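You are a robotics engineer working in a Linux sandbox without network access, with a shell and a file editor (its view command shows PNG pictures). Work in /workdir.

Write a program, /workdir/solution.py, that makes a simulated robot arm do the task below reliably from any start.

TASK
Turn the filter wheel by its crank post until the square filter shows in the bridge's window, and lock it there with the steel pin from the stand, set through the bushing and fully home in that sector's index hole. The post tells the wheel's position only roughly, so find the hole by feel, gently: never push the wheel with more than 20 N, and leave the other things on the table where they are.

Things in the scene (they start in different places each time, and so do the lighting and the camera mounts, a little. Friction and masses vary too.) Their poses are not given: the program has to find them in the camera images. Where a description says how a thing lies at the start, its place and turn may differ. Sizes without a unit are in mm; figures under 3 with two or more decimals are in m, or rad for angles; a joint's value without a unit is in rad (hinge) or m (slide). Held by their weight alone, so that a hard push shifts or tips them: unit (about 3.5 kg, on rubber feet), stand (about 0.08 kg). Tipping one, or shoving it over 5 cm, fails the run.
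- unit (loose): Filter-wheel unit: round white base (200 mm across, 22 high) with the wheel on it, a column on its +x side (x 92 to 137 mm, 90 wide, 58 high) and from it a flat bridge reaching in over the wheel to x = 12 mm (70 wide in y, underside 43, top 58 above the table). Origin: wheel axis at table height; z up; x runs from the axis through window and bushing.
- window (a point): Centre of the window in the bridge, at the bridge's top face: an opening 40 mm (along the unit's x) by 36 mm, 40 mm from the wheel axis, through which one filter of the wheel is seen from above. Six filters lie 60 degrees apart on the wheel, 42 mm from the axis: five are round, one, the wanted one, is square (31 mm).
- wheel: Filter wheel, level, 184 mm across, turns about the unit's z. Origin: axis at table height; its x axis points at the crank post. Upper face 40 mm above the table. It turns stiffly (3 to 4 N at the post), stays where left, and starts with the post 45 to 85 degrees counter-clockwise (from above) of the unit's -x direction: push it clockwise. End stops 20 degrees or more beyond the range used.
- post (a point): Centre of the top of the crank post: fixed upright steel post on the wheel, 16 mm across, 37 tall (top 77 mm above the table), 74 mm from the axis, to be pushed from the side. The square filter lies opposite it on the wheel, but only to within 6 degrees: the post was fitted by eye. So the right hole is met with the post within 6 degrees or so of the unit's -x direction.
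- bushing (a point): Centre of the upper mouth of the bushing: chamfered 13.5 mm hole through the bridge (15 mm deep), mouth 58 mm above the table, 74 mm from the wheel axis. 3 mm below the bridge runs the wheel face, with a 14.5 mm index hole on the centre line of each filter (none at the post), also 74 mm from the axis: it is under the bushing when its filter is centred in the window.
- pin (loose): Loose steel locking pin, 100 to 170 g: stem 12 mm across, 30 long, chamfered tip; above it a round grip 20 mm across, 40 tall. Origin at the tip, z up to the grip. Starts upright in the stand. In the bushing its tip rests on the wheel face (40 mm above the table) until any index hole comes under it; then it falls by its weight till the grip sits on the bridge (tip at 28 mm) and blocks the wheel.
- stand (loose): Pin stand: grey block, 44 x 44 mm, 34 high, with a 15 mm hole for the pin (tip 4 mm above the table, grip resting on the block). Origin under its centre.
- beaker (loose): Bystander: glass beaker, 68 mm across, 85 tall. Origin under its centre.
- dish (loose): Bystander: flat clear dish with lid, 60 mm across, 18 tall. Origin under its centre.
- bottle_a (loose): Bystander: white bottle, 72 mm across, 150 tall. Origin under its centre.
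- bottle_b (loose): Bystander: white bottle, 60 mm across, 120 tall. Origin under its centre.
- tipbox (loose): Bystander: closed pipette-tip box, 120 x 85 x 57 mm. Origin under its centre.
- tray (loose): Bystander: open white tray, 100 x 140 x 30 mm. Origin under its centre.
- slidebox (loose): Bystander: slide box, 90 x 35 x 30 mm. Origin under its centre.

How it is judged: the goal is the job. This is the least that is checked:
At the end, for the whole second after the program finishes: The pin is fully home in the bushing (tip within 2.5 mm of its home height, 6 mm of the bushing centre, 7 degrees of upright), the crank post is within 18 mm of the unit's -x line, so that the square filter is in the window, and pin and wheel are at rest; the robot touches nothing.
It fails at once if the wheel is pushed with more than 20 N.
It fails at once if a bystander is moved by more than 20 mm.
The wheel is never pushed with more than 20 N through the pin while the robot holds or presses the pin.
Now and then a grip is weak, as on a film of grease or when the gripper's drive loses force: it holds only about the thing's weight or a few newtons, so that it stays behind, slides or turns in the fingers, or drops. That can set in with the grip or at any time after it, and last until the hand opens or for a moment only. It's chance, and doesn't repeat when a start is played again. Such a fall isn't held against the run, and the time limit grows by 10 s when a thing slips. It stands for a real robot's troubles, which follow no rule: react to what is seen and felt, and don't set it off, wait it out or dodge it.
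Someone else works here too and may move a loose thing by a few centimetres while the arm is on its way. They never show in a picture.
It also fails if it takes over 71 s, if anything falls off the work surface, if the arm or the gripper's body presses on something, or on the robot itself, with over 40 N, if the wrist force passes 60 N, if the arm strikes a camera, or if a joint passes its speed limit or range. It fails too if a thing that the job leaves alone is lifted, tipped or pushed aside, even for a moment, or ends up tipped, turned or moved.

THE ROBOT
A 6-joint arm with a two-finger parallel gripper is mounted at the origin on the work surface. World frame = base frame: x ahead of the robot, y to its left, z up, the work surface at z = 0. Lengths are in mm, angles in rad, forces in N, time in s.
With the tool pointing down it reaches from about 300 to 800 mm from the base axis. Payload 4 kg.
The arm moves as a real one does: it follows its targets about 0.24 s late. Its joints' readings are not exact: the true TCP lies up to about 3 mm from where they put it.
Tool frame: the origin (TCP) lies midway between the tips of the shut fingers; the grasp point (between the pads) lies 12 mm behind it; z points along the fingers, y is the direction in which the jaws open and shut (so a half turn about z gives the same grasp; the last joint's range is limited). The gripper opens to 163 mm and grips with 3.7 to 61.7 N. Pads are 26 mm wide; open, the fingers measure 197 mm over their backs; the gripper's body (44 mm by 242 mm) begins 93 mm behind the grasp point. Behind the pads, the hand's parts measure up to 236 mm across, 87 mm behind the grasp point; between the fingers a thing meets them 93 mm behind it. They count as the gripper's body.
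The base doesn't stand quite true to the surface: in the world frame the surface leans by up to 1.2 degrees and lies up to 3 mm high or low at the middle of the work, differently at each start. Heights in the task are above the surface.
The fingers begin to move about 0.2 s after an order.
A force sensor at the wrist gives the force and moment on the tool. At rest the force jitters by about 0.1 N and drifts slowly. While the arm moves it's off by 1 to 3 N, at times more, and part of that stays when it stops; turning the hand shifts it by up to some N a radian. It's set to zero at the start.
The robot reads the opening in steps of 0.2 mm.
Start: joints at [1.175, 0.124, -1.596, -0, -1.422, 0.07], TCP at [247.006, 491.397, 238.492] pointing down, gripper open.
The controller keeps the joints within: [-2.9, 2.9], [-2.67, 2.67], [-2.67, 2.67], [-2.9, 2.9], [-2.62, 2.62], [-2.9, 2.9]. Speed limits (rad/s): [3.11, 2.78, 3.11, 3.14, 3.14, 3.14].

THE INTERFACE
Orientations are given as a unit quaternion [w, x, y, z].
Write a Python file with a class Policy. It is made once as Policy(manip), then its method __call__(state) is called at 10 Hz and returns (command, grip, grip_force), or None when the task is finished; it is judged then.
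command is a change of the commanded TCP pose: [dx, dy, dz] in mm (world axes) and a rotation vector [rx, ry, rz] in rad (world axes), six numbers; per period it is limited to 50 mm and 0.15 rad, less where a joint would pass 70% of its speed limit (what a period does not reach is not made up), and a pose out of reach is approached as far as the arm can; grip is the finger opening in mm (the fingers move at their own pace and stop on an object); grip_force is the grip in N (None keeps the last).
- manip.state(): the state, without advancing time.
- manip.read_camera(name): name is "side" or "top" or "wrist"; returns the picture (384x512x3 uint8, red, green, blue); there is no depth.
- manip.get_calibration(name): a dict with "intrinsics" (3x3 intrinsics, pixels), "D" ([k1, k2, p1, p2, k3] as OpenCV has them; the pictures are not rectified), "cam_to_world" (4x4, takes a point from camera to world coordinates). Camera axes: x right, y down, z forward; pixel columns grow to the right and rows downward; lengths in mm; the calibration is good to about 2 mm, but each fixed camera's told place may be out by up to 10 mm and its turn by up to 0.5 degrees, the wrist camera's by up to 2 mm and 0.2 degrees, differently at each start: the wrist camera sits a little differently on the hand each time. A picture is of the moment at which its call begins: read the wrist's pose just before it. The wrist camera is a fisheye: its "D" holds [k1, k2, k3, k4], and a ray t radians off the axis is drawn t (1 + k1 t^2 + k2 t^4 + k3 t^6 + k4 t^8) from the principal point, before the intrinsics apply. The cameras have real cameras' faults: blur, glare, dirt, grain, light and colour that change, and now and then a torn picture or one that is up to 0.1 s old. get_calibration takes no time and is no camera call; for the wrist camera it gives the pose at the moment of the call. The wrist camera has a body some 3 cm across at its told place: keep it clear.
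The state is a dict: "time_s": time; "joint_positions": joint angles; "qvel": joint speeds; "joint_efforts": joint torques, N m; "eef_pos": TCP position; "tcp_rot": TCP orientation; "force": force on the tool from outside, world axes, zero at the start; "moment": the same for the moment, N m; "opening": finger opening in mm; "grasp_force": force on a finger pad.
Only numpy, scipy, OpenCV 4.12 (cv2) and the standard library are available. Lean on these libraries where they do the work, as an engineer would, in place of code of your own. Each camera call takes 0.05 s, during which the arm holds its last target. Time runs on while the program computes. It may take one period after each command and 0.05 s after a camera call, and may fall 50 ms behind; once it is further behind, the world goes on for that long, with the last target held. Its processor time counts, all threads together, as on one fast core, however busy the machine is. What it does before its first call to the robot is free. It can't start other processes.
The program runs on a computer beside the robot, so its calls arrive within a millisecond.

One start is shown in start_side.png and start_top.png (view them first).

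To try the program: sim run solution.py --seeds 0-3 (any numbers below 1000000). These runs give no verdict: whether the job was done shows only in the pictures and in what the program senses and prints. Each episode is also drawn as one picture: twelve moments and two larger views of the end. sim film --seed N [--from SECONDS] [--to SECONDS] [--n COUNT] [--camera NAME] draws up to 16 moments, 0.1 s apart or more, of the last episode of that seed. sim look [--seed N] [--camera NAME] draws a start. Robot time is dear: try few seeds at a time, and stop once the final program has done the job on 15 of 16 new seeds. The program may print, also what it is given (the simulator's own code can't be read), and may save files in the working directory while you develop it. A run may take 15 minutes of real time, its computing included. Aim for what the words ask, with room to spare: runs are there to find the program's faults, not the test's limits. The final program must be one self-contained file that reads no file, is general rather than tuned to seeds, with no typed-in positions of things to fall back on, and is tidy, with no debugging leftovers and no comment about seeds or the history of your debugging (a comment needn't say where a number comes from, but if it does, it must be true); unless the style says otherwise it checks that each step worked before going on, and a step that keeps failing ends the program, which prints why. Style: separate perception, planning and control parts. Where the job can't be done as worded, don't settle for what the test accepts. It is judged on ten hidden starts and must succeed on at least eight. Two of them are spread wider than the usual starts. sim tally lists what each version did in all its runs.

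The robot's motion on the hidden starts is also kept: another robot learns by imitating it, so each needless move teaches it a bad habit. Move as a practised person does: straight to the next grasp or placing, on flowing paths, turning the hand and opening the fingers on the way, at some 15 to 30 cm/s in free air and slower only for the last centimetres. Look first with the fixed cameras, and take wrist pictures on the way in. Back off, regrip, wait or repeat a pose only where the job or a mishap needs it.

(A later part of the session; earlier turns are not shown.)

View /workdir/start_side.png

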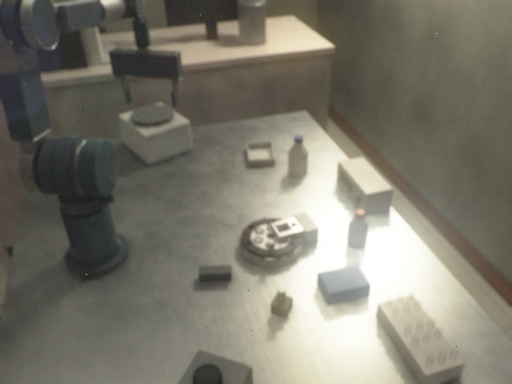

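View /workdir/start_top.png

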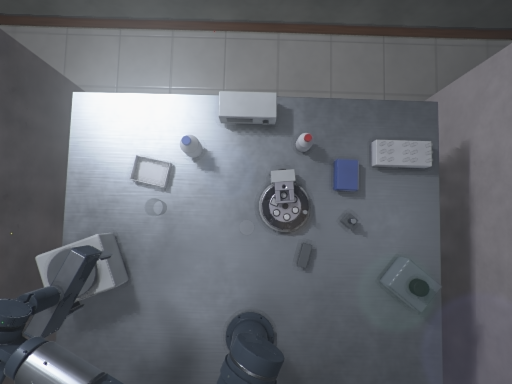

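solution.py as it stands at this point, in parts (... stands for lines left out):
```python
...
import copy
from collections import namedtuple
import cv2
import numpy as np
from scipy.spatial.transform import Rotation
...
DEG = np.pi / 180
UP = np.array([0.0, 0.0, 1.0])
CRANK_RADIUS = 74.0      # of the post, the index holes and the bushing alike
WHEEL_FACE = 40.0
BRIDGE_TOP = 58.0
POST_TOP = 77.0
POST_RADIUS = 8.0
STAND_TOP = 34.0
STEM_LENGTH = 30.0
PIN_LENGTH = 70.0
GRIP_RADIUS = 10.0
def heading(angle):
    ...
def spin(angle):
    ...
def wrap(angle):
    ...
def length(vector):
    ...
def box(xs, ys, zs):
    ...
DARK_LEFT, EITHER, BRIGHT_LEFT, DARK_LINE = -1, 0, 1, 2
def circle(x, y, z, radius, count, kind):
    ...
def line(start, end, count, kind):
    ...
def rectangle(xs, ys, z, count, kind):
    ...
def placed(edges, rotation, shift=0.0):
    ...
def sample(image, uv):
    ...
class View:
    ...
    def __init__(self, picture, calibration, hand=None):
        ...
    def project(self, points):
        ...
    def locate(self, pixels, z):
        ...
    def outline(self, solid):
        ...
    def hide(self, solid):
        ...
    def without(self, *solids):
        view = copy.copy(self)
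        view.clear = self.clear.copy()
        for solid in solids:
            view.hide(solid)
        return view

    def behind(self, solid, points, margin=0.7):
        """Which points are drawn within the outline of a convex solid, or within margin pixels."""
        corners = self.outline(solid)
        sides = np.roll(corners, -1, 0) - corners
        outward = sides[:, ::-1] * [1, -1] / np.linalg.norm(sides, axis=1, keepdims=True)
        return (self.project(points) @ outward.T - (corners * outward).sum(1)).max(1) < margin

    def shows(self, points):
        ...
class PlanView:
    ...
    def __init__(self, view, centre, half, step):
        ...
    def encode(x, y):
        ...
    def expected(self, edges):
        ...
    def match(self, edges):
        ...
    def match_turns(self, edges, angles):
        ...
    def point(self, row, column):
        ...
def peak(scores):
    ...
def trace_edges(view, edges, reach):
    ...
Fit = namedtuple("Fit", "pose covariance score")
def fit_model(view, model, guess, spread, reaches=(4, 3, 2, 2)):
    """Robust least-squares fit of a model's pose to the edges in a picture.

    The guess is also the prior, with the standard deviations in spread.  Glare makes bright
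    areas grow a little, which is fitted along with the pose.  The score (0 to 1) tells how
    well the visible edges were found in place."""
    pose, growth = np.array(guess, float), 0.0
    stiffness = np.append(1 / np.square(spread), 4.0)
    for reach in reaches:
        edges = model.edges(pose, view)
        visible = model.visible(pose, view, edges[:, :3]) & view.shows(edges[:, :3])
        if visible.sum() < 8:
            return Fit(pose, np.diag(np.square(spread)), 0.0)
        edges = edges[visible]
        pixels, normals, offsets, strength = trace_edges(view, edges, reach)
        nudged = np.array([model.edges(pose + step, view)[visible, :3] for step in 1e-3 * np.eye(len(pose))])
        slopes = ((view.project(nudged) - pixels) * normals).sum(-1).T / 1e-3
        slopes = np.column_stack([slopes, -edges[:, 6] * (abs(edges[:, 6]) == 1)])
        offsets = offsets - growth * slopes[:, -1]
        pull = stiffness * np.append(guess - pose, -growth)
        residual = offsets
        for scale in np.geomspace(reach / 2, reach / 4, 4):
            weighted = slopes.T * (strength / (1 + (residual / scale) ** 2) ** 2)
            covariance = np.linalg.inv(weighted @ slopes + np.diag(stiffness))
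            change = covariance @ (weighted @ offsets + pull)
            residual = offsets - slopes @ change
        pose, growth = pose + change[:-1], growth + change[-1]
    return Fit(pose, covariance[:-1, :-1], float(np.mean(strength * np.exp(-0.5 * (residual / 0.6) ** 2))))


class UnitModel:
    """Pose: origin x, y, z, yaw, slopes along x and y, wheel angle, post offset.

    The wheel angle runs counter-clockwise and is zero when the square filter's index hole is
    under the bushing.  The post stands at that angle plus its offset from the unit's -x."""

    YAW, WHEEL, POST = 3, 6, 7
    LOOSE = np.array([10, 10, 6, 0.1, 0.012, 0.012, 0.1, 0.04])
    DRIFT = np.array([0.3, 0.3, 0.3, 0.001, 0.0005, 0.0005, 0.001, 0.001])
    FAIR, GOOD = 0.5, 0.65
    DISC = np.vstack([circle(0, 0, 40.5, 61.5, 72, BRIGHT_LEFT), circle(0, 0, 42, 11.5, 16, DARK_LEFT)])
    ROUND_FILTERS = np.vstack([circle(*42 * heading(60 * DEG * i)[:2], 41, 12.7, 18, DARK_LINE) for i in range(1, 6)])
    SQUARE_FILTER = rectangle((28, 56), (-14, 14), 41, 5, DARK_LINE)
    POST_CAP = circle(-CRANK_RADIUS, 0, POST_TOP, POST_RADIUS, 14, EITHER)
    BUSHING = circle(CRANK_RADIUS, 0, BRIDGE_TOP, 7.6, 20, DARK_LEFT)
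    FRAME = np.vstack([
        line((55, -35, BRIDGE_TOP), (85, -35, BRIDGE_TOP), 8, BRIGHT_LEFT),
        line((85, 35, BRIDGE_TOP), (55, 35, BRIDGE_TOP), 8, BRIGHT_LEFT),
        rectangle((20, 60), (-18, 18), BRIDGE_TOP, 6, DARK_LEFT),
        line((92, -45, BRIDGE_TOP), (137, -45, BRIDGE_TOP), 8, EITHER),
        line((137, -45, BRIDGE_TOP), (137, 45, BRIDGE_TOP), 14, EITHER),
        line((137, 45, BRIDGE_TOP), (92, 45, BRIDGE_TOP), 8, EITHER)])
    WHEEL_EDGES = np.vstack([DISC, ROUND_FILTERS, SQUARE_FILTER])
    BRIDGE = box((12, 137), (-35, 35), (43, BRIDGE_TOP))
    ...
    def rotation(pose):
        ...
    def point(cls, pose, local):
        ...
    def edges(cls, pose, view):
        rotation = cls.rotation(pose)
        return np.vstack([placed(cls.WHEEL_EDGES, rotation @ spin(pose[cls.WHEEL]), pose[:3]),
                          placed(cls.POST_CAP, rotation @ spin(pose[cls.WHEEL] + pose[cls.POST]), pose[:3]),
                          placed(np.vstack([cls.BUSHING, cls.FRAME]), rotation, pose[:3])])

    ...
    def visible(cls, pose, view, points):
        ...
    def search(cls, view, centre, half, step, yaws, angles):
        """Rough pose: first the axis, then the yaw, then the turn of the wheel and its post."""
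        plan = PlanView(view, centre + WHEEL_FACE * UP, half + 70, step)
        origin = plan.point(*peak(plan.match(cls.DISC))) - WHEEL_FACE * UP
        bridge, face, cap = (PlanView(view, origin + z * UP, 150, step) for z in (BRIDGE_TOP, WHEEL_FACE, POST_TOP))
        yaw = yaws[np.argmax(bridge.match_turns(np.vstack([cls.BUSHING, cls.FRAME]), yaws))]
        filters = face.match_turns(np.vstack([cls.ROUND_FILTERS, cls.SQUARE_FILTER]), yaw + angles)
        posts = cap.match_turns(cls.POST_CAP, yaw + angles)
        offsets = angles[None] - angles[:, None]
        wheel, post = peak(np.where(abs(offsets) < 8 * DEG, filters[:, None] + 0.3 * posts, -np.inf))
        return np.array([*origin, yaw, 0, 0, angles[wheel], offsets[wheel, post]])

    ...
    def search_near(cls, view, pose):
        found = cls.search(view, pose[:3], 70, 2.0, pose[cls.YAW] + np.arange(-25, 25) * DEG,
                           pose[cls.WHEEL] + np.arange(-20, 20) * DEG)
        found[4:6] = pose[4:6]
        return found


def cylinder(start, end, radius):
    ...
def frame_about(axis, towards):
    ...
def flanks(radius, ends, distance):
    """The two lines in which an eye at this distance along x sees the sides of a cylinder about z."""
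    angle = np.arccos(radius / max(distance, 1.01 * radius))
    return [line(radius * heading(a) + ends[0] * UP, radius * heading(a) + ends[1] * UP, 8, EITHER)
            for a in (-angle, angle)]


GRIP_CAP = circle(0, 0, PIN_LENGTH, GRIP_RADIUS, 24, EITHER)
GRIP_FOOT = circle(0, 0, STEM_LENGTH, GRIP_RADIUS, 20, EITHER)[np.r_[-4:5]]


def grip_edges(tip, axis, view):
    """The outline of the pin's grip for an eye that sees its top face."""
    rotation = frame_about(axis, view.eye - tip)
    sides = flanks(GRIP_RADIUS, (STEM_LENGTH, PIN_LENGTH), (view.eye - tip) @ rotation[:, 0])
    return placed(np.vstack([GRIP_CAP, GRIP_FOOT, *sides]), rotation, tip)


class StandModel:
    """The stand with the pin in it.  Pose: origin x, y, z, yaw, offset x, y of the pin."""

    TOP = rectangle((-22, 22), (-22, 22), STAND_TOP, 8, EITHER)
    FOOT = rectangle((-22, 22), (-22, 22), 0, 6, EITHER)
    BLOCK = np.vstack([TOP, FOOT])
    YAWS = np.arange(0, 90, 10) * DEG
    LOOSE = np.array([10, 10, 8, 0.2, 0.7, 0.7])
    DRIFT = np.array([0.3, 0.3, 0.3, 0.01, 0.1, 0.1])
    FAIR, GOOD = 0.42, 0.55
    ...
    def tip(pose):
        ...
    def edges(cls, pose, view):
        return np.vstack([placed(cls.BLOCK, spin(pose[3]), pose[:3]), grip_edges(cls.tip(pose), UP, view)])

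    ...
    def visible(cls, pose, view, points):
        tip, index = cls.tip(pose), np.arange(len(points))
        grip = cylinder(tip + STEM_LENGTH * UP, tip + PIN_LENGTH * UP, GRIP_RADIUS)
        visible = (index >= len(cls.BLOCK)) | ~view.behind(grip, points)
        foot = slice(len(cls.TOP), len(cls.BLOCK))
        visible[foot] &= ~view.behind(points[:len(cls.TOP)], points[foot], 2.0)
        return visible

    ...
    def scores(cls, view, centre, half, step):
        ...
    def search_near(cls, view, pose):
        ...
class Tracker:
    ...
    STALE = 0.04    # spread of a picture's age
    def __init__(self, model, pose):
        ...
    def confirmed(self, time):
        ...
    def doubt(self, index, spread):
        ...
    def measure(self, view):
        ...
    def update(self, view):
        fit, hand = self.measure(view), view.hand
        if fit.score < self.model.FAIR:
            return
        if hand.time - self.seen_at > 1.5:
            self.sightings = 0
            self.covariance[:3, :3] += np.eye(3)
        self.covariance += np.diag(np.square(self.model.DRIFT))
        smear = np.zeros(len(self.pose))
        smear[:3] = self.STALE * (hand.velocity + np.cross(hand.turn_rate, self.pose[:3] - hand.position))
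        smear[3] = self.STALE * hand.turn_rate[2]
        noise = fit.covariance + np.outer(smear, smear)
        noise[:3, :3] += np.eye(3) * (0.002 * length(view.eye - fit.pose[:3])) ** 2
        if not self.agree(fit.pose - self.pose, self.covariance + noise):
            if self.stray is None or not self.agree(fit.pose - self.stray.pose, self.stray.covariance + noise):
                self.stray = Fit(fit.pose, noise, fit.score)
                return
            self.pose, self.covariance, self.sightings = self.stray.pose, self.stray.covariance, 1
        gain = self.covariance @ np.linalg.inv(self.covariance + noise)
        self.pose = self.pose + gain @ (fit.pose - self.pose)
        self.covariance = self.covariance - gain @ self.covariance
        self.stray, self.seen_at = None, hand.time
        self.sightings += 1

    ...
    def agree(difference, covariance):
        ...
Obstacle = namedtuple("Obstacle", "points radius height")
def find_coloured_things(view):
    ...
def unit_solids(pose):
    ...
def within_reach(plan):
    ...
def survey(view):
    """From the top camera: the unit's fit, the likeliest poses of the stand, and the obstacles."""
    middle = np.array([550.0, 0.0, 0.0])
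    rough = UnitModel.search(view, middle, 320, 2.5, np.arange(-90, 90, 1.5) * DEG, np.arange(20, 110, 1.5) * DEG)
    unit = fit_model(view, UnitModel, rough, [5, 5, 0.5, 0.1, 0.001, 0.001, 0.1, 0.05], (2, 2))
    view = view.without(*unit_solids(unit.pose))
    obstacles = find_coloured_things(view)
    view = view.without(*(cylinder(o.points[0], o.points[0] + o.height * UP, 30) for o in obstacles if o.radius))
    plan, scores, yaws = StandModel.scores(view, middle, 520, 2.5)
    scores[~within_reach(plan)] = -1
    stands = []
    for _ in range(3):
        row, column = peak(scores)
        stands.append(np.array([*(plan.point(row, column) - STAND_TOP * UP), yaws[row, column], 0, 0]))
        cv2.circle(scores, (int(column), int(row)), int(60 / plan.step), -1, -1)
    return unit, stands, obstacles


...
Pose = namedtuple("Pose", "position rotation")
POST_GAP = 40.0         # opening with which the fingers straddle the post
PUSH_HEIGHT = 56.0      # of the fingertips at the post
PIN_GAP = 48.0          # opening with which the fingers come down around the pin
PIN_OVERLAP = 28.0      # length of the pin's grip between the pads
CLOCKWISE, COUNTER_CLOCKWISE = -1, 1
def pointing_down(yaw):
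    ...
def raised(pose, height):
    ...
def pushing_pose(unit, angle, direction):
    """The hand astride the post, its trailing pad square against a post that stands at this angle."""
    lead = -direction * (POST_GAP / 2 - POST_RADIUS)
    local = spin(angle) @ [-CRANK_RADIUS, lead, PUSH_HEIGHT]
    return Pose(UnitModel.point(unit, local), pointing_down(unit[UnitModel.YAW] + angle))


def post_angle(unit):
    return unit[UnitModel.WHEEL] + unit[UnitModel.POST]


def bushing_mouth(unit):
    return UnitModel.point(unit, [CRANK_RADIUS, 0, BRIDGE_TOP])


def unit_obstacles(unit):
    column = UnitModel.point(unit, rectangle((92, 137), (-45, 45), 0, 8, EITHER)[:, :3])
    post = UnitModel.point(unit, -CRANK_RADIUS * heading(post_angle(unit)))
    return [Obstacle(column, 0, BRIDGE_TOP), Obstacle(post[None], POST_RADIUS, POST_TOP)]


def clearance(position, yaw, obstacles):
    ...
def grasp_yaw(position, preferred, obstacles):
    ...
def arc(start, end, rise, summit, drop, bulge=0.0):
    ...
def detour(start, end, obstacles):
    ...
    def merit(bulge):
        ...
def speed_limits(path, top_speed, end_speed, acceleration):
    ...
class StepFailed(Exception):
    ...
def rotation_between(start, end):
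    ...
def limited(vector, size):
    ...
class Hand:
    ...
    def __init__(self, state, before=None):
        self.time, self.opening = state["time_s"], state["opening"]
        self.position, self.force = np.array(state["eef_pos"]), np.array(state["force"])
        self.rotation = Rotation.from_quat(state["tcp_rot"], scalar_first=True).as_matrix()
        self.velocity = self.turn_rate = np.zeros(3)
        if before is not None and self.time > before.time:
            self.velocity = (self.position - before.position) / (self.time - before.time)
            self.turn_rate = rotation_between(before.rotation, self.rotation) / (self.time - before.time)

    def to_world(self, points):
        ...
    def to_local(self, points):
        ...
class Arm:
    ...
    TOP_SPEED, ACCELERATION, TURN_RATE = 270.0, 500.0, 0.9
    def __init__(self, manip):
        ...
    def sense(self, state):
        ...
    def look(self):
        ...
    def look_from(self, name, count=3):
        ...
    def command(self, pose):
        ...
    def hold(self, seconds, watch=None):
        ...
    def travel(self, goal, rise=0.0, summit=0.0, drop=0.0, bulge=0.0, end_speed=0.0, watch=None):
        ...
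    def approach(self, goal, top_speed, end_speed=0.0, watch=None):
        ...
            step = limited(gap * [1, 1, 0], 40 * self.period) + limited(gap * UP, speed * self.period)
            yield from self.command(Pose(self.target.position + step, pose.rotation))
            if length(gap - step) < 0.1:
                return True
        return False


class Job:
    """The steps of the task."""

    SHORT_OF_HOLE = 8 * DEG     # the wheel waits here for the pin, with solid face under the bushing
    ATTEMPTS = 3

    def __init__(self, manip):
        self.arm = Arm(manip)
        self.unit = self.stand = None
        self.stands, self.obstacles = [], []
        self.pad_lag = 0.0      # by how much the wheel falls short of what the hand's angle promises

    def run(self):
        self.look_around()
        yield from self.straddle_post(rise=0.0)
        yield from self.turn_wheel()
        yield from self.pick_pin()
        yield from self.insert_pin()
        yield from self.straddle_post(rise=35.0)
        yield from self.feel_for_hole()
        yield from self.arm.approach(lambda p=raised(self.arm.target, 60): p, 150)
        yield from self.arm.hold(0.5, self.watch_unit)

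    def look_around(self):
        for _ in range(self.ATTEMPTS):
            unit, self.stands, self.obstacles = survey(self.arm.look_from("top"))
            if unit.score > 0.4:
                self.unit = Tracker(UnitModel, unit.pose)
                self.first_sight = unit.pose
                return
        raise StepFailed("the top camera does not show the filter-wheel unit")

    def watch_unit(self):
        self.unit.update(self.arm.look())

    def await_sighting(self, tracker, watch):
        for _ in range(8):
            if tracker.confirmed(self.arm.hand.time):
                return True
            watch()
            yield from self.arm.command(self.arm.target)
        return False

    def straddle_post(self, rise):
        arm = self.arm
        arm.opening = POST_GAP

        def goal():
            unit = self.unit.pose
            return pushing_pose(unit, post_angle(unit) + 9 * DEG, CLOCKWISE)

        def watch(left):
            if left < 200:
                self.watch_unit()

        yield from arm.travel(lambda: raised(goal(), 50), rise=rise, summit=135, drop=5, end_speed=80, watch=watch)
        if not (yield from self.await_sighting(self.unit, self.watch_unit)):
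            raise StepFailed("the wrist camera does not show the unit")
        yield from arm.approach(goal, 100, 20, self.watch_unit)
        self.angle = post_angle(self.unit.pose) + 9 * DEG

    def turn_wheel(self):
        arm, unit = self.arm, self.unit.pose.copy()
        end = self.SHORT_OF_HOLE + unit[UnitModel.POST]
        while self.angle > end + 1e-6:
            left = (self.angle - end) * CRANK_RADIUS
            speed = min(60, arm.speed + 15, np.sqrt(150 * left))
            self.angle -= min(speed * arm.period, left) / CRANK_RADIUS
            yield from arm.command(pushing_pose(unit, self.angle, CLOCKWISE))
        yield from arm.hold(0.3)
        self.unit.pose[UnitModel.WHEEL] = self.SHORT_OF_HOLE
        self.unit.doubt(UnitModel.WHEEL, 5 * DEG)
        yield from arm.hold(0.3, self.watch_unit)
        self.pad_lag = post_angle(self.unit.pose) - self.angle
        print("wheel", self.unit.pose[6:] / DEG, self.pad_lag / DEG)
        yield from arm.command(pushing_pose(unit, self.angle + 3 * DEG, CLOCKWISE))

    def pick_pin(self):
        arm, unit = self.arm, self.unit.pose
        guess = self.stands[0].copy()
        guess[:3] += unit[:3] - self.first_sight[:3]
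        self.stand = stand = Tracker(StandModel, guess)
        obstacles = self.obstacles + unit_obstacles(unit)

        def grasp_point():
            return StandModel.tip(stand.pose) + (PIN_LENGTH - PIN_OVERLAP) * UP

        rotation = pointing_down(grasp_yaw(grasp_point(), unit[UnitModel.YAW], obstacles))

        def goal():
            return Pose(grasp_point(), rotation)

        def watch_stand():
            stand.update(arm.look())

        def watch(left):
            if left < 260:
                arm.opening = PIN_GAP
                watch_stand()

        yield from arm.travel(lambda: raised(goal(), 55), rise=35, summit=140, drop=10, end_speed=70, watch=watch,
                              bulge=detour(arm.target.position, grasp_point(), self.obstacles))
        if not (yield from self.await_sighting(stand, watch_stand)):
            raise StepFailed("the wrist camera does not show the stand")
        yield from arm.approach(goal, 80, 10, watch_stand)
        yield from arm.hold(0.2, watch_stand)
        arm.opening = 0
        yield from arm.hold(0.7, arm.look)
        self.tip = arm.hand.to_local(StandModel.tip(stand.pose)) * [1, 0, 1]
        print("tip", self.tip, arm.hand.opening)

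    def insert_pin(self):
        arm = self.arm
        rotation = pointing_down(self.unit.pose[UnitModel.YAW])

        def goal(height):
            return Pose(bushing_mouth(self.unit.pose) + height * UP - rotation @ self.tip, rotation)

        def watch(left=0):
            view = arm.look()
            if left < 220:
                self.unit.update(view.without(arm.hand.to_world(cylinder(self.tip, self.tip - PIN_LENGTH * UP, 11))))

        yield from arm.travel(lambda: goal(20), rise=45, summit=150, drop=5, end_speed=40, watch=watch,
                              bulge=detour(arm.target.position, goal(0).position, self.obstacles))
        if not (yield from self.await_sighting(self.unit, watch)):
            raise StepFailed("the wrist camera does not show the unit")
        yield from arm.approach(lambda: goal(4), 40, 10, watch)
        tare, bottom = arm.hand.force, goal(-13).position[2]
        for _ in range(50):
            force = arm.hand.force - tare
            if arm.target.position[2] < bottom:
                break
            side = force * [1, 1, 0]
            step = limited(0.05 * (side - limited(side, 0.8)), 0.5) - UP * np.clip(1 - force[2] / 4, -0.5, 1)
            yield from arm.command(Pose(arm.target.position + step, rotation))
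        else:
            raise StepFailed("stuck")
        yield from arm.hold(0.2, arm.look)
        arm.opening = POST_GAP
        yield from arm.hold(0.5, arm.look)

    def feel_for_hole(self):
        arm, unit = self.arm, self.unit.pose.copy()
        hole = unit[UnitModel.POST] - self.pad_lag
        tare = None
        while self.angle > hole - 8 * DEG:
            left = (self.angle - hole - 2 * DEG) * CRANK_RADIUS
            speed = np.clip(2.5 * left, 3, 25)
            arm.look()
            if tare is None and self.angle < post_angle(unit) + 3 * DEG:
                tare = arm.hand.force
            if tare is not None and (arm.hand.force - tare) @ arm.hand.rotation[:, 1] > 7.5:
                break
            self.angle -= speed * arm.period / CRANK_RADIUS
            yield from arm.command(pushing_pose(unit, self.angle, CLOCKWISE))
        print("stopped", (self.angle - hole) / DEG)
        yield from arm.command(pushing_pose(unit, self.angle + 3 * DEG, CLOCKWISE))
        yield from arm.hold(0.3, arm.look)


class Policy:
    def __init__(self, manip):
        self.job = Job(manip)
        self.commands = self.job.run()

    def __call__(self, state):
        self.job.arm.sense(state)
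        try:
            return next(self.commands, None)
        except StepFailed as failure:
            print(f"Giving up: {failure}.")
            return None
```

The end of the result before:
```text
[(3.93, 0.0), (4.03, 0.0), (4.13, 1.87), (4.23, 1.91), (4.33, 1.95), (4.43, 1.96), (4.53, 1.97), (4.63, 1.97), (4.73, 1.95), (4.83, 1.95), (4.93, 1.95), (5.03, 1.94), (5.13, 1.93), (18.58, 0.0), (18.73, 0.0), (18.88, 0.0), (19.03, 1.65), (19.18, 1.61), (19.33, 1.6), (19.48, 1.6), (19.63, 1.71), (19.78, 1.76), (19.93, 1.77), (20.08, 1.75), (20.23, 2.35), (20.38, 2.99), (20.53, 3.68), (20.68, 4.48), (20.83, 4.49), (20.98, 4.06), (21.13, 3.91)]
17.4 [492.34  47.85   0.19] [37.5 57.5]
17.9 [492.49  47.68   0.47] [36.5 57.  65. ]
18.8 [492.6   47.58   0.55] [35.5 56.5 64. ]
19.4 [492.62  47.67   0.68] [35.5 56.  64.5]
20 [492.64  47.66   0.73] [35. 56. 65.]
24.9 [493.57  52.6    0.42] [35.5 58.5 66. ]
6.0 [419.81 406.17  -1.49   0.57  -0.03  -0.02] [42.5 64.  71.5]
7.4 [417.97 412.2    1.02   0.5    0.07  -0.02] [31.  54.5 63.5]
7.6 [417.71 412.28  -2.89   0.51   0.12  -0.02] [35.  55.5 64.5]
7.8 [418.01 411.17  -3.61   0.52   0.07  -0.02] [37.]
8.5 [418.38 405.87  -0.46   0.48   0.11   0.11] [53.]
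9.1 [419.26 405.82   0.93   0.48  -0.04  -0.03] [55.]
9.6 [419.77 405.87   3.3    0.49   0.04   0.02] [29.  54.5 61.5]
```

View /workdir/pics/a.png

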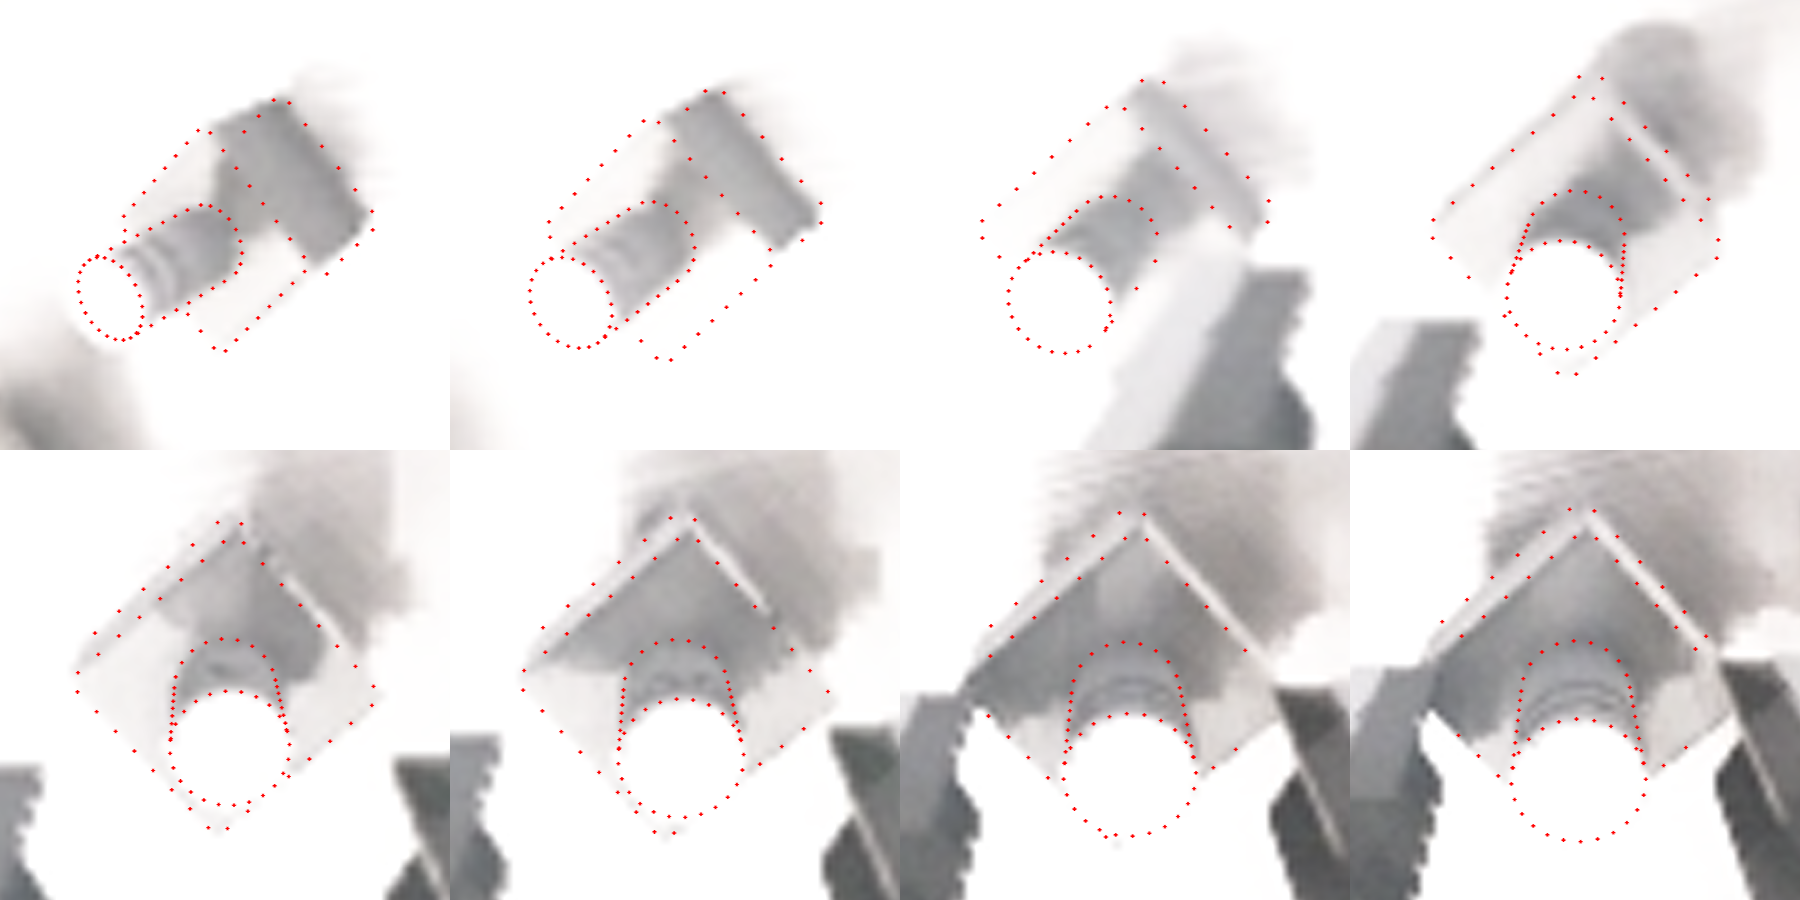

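```bash
cd /workdir; python3 - <<'E'
s=open('dev/p1.py').read()
def rep(a,b):
    global s
    assert a in s,a
    s=s.replace(a,b)
def between(a,b,new):
    global s
    i=s.index(a);j=s.index(b,i);s=s[:i]+new+s[j:]
rep('''slopes along x and y, wheel angle, post offset.

    The wheel angle runs counter-clockwise and is zero when the square filter's index hole is
    under the bushing.  The post stands at that angle plus its offset from the unit's -x."""

    YAW, WHEEL, POST = 3, 6, 7
    LOOSE = np.array([10, 10, 6, 0.1, 0.012, 0.012, 0.1, 0.04])
    DRIFT = np.array([0.3, 0.3, 0.3, 0.001, 0.0005, 0.0005, 0.001, 0.001])
''','''slopes along x and y, wheel angle.

    The wheel angle runs counter-clockwise and is zero when the square filter's index hole is
    under the bushing."""

    YAW, WHEEL = 3, 6
    LOOSE = np.array([10, 10, 6, 0.1, 0.012, 0.012, 0.1])
    DRIFT = np.array([0.3, 0.3, 0.3, 0.001, 0.0005, 0.0005, 0.001])
    RANGE_ERROR = 0.007
''')
rep('''                          placed(cls.POST_CAP, rotation @ spin(pose[cls.WHEEL] + pose[cls.POST]), pose[:3]),
''','')
rep("POST_RADIUS, 14, EITHER)","POST_RADIUS, 14, BRIGHT_LEFT)")
rep('''"""Rough pose: first the axis, then the yaw, then the turn of the wheel and its post."""''','''"""A rough pose, found axis first, and by how much the post is set off from the wheel angle."""''')
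rep("angles[wheel], offsets[wheel, post]])","angles[wheel]]), offsets[wheel, post]")
rep("found = cls.search(view, pose[:3], 70, 2.0, pose[cls.YAW] + np.arange(-25, 25) * DEG,\n                           pose","found, _ = cls.search(view, pose[:3], 70, 2.0, pose[cls.YAW] + np.arange(-25, 25) * DEG,\n                              pose")
between("GRIP_CAP = circle","class StandModel",'''class PinModel:
    """Pose: x, y, z of the middle of the grip, and two small leans away from a given axis."""

    MIDDLE = 50.0
    CAP = circle(0, 0, PIN_LENGTH, GRIP_RADIUS, 24, EITHER)
    RINGS = np.vstack([circle(0, 0, z, radius, count, kind)[np.arange(-reach, reach + 1)] for z, radius, count, reach, kind in (
        (63, GRIP_RADIUS, 28, 4, DARK_LINE), (55, GRIP_RADIUS, 28, 4, DARK_LINE),
        (STEM_LENGTH, GRIP_RADIUS, 20, 4, EITHER))])
    STEM_END = circle(0, 0, 1.5, 5.5, 12, EITHER)[np.arange(-2, 3)]

    def __init__(self, axis=UP, across=(1.0, 0.0, 0.0), stem_shows=False):
        self.frame, self.stem_shows = frame_about(axis, across), stem_shows

    def axis(self, pose):
        axis = self.frame @ [pose[3], pose[4], 1.0]
        return axis / length(axis)

    def tip(self, pose):
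        return pose[:3] - self.MIDDLE * self.axis(pose)

    def pose_at(self, tip):
        return np.array([*(tip + self.MIDDLE * self.frame[:, 2]), 0, 0])

    @staticmethod
    def grip(tip, axis, margin=0.0):
        return cylinder(tip + STEM_LENGTH * axis, tip + PIN_LENGTH * axis, GRIP_RADIUS + margin)

    @classmethod
    def outline(cls, tip, axis, view, stem_shows=False):
        rotation = frame_about(axis, view.eye - tip)
        distance = (view.eye - tip) @ rotation[:, 0]
        parts = [cls.CAP, cls.RINGS, flanks(GRIP_RADIUS, (STEM_LENGTH, PIN_LENGTH), distance)]
        if stem_shows:
            parts += [cls.STEM_END, flanks(6.0, (2, STEM_LENGTH), distance)]
        return placed(np.vstack(parts), rotation, tip)

    def edges(self, pose, view):
        return self.outline(self.tip(pose), self.axis(pose), view, self.stem_shows)

    def visible(self, pose, view, points):
        tip, axis = self.tip(pose), self.axis(pose)
        along, eye = (points - tip) @ axis, view.eye - tip
        facing = (points - tip - np.outer(along, axis)) @ eye > -1e-6
        hidden_stem = (along < STEM_LENGTH - 0.1) & view.behind(self.grip(tip, axis), points)
        return ~hidden_stem & (facing | (eye @ axis > PIN_LENGTH) | (along < PIN_LENGTH - 0.1))


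''')
rep('''    return [line(radius * heading(a) + ends[0] * UP, radius * heading(a) + ends[1] * UP, 8, EITHER)
            for a in (-angle, angle)]''','''    return np.vstack([line(radius * heading(a) + ends[0] * UP, radius * heading(a) + ends[1] * UP, 8, EITHER)
                      for a in (-angle, angle)])''')
rep("grip_edges(cls.tip(pose), UP, view)","PinModel.outline(cls.tip(pose), UP, view)")
rep('''        tip, index = cls.tip(pose), np.arange(len(points))
        grip = cylinder(tip + STEM_LENGTH * UP, tip + PIN_LENGTH * UP, GRIP_RADIUS)
        visible = (index >= len(cls.BLOCK)) | ~view.behind(grip, points)
''','''        visible = (np.arange(len(points)) >= len(cls.BLOCK)) | ~view.behind(PinModel.grip(cls.tip(pose), UP), points)
''')
s=s.replace("GRIP_CAP","PinModel.CAP")
rep("    FAIR, GOOD = 0.42, 0.55","    RANGE_ERROR = 0.02\n    FAIR, GOOD = 0.38, 0.5")
rep('''        noise[:3, :3] += np.eye(3) * (0.002 * length(view.eye - fit.pose[:3])) ** 2
''','''        ray = fit.pose[:3] - view.eye
        noise[:3, :3] += np.eye(3) * (0.002 * length(ray)) ** 2 + np.outer(ray, ray) * self.model.RANGE_ERROR ** 2
''')
rep('''    def behind(self, solid''','''    def from_hand(self):
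        """The same picture, fingers and all, with the hand's frame in place of the world's."""
        view = copy.copy(self)
        view.rotation, view.eye = self.hand.rotation.T @ self.rotation, self.hand.to_local(self.eye)
        view.clear = np.ones_like(self.clear)
        return view

    def behind(self, solid''')
rep('''    rough = UnitModel.search(view, middle, 320, 2.5, np.arange(-90, 90, 1.5) * DEG, np.arange(20, 110, 1.5) * DEG)
    unit = fit_model(view, UnitModel, rough, [5, 5, 0.5, 0.1, 0.001, 0.001, 0.1, 0.05], (2, 2))''','''    rough, post_offset = UnitModel.search(view, middle, 320, 2.5, np.arange(-90, 90) * DEG, np.arange(20, 110) * DEG)
    unit = fit_model(view, UnitModel, rough, [5, 5, 0.5, 0.1, 0.001, 0.001, 0.1], (2, 2))''')
rep("return unit, stands, obstacles","return unit, post_offset, stands, obstacles")
open('dev/p1.py','w').write(s)

s=open('dev/p2.py').read()
rep('''def post_angle(unit):
    return unit[UnitModel.WHEEL] + unit[UnitModel.POST]
''','''def pad_angle(unit, position, direction):
    """The inverse of pushing_pose: where a post stands that touches the trailing pad."""
    x, y, _ = (position - unit[:3]) @ UnitModel.rotation(unit)
    return np.arctan2(-y, -x) - direction * np.arctan((POST_GAP / 2 - POST_RADIUS) / CRANK_RADIUS)
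''')
rep("def unit_obstacles(unit):","def unit_obstacles(unit, post_angle):");rep("heading(post_angle(unit))","heading(post_angle)")
rep('''state["opening"]
''','''state["opening"]
        self.pad_force = state["grasp_force"]
''')
between("class Job:","class Policy",'''class Job:
    """The steps of the task."""

    SHORT_OF_HOLE = 8 * DEG     # the wheel waits here for the pin, with solid face under the bushing
    ATTEMPTS = 3

    def __init__(self, manip):
        self.arm = Arm(manip)
        self.unit = self.stand = None
        self.stands, self.obstacles = [], []
        self.post_offset = 0.0

    def run(self):
        self.look_around()
        yield from self.straddle_post(rise=0.0)
        yield from self.turn_wheel()
        yield from self.pick_pin()
        yield from self.insert_pin()
        yield from self.straddle_post(rise=35.0)
        yield from self.feel_for_hole()
        yield from self.arm.approach(lambda p=raised(self.arm.target, 50): p, 150)
        yield from self.arm.hold(0.3, self.watch_unit)

    def look_around(self):
        for _ in range(self.ATTEMPTS):
            unit, self.post_offset, self.stands, self.obstacles = survey(self.arm.look_from("top"))
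            if unit.score > 0.4:
                self.unit = Tracker(UnitModel, unit.pose)
                self.first_sight = unit.pose
                return
        raise StepFailed("the top camera does not show the filter-wheel unit")

    def post_angle(self):
        return self.unit.pose[UnitModel.WHEEL] + self.post_offset

    def watch_unit(self):
        self.unit.update(self.arm.look())

    def await_sighting(self, tracker, watch):
        for _ in range(8):
            if tracker.confirmed(self.arm.hand.time):
                return True
            watch()
            yield from self.arm.command(self.arm.target)
        return False

    def straddle_post(self, rise):
        arm = self.arm
        arm.opening = POST_GAP

        def goal():
            return pushing_pose(self.unit.pose, self.post_angle() + 7 * DEG, CLOCKWISE)

        def watch(left):
            if left < 160:
                self.watch_unit()

        yield from arm.travel(lambda: raised(goal(), 50), rise=rise, summit=135, drop=5, end_speed=80, watch=watch)
        if not (yield from self.await_sighting(self.unit, self.watch_unit)):
            raise StepFailed("the wrist camera does not show the unit")
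        yield from arm.approach(goal, 100, 20, self.watch_unit)
        self.angle = self.post_angle() + 7 * DEG

    def turn_wheel(self):
        arm, unit = self.arm, self.unit.pose.copy()
        end = self.SHORT_OF_HOLE + self.post_offset
        while self.angle > end + 1e-6:
            left = (self.angle - end) * CRANK_RADIUS
            speed = min(70, arm.speed + 15, np.sqrt(200 * left))
            self.angle -= min(speed * arm.period, left) / CRANK_RADIUS
            yield from arm.command(pushing_pose(unit, self.angle, CLOCKWISE))
        yield from arm.hold(0.1)
        arm.opening = PIN_GAP
        yield from arm.hold(0.2)
        self.unit.pose[UnitModel.WHEEL] = self.SHORT_OF_HOLE
        self.unit.doubt(UnitModel.WHEEL, 5 * DEG)
        reached = pad_angle(unit, arm.hand.position, CLOCKWISE)
        yield from arm.hold(0.3, self.watch_unit)
        print("wheel", self.unit.pose[6] / DEG, self.post_offset / DEG, (reached - self.unit.pose[6]) / DEG)
        self.post_offset = reached - self.unit.pose[6]

    def pick_pin(self):
        arm, unit = self.arm, self.unit.pose
        guess = self.stands[0].copy()
        guess[:3] += limited(unit[:3] - self.first_sight[:3], 15)
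        self.stand = stand = Tracker(StandModel, guess)
        obstacles = self.obstacles + unit_obstacles(unit, self.post_angle())

        def grasp_point():
            return StandModel.tip(stand.pose) + (PIN_LENGTH - PIN_OVERLAP) * UP

        rotation = pointing_down(grasp_yaw(grasp_point(), unit[UnitModel.YAW], obstacles))

        def goal():
            return Pose(grasp_point(), rotation)

        def watch_stand():
            stand.update(arm.look())

        def watch(left):
            if left < 220:
                watch_stand()

        yield from arm.travel(lambda: raised(goal(), 55), rise=35, summit=140, drop=10, end_speed=70, watch=watch,
                              bulge=detour(arm.target.position, grasp_point(), self.obstacles))
        if not (yield from self.await_sighting(stand, watch_stand)):
            raise StepFailed("the wrist camera does not show the stand")
        yield from arm.approach(goal, 80, 10, watch_stand)
        yield from arm.hold(0.1, watch_stand)
        arm.opening = 0
        yield from arm.hold(0.6, arm.look)
        self.tip = arm.hand.to_local(StandModel.tip(stand.pose)) * [1, 0, 1]
        print("tip", self.tip, arm.hand.opening)

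    def insert_pin(self):
        arm = self.arm
        rotation = pointing_down(self.unit.pose[UnitModel.YAW])

        def goal(height):
            return Pose(bushing_mouth(self.unit.pose) + height * UP - rotation @ self.tip, rotation)

        def watch(left=0):
            view = arm.look()
            if left < 220:
                self.unit.update(view.without(arm.hand.to_world(cylinder(self.tip, self.tip - PIN_LENGTH * UP, 11))))

        yield from arm.approach(lambda p=raised(arm.target, 8): p, 30, 30)
        yield from arm.travel(lambda: goal(20), rise=37, summit=150, drop=5, end_speed=40, watch=watch,
                              bulge=detour(arm.target.position, goal(0).position, self.obstacles))
        if not (yield from self.await_sighting(self.unit, watch)):
            raise StepFailed("the wrist camera does not show the unit")
        yield from arm.approach(lambda: goal(3), 40, 10, watch)
        tare, bottom = arm.hand.force, goal(-15).position[2]
        for _ in range(50):
            force = arm.hand.force - tare
            if arm.target.position[2] < bottom:
                break
            side = force * [1, 1, 0]
            step = limited(0.08 * (side - limited(side, 0.8)), 0.5) - 1.3 * UP * np.clip(1 - force[2] / 4, -0.5, 1)
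            yield from arm.command(Pose(arm.target.position + step, rotation))
        else:
            raise StepFailed("stuck")
        yield from arm.hold(0.1, arm.look)
        arm.opening = POST_GAP
        yield from arm.hold(0.3, arm.look)

    def feel_for_hole(self):
        arm, unit = self.arm, self.unit.pose.copy()
        hole = self.post_offset
        loads = []
        while self.angle > hole - 6 * DEG:
            left = (self.angle - hole) * CRANK_RADIUS
            speed = np.clip(2.0 * left, 3, 25)
            arm.look()
            if arm.hand.pad_force > 0.5:
                loads.append(2 * arm.hand.pad_force)
                if loads[-1] > min(np.median(loads) + 1.5, 6.5):
                    break
            self.angle -= speed * arm.period / CRANK_RADIUS
            yield from arm.command(pushing_pose(unit, self.angle, CLOCKWISE))
        print("stopped", (self.angle - hole) / DEG, np.round(loads, 1))
        arm.opening = PIN_GAP
        yield from arm.command(pushing_pose(unit, self.angle + 1.5 * DEG, CLOCKWISE))
        self.unit.pose[6] = 0
        self.unit.doubt(6, 5 * DEG)
        yield from arm.hold(0.3, self.watch_unit)
        print("wheel", self.unit.pose[6] / DEG)


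''')
open('dev/p2.py','w').write(s)
E
sed -i 's/\[\[3,6,7\]\]/[[3,6]]/; s/grasp_force.\]:.0f/grasp_force'"'"']:.1f/' dev/show.py
cat > dev/go.sh <<'E'
cd /workdir; [ -f dev/p1.py ] && cat dev/p1.py dev/p2.py > solution.py; cat solution.py dev/logger.py $2 > dev/logged.py; sim run dev/logged.py --seeds $1
E
sh dev/go.sh 1-4
```

```text
seed 1: ran (22.78 s, 0.23 s of it while the program computed)
  peaks (forces smoothed over 0.04 s; joint_speed as a share of its limit): {'wrist_N': 8.13, 'joint_speed': 0.33}
  printed:
    wheel 8.527144639328187 2.9999999999999916 3.935029135022027
    tip [ 0.24543907 -0.         42.12490678] 19.339
    stopped -2.3185281888740414 [3.4 3.5 3.3 3.2 2.8 3.2 3.2 3.2 3.2 3.5 3.4 3.4 4.3 5.7]
    wheel -2.1606010603217096
    log 3
seed 2: ran (23.32 s, 0.23 s of it while the program computed)
  peaks (forces smoothed over 0.04 s; joint_speed as a share of its limit): {'wrist_N': 13.45, 'joint_speed': 0.34}; upsets: ['unit was moved 19 mm at 2.6 s']
  printed:
    wheel 11.103321366934006 3.999999999999993 2.810237541601941
    tip [-0.34205613  0.         42.84118236] 19.339
    stopped -2.7374908709617602 [3.2 3.7 3.8 3.4 3.2 2.2 3.1 3.1 3.  3.  3.  3.3 3.2 3.2 4.1 5.6]
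    wheel -2.109324695585342
    log 4
seed 3: ran (23.09 s, 0.24 s of it while the program computed)
  peaks (forces smoothed over 0.04 s; joint_speed as a share of its limit): {'wrist_N': 7.34, 'joint_speed': 0.33}; upsets: ['unit was moved 25 mm at 2.5 s']
  printed:
    wheel 6.322472211796489 1.9999999999999964 3.497208944741864
    tip [-0.44687922  0.         43.30185369] 19.339
    stopped -2.261730145543395 [3.3 3.4 3.3 2.4 3.2 3.2 3.2 3.2 3.5 3.5 3.5 3.9 5.1]
    wheel -1.9246610787934704
    log 1
seed 4: ran (23.38 s, 0.23 s of it while the program computed)
  peaks (forces smoothed over 0.04 s; joint_speed as a share of its limit): {'wrist_N': 6.72, 'joint_speed': 0.35}
  printed:
    wheel 8.008158058126071 3.000000000000004 3.950736350564343
    tip [-0.19024239  0.         43.23596063] 19.339
    stopped -2.7481210628230146 [3.1 3.  3.4 3.4 3.2 2.8 3.1 3.1 3.  3.  3.  3.2 3.2 3.1 5. ]
    wheel -2.0669714504762546
    log 2
seed 1 drawn, picture: /workdir/pics/film_7_1.png
seed 2 drawn, picture: /workdir/pics/film_7_2.png
seed 3 drawn, picture: /workdir/pics/film_7_3.png
seed 4 drawn, picture: /workdir/pics/film_7_4.png
4 run
```

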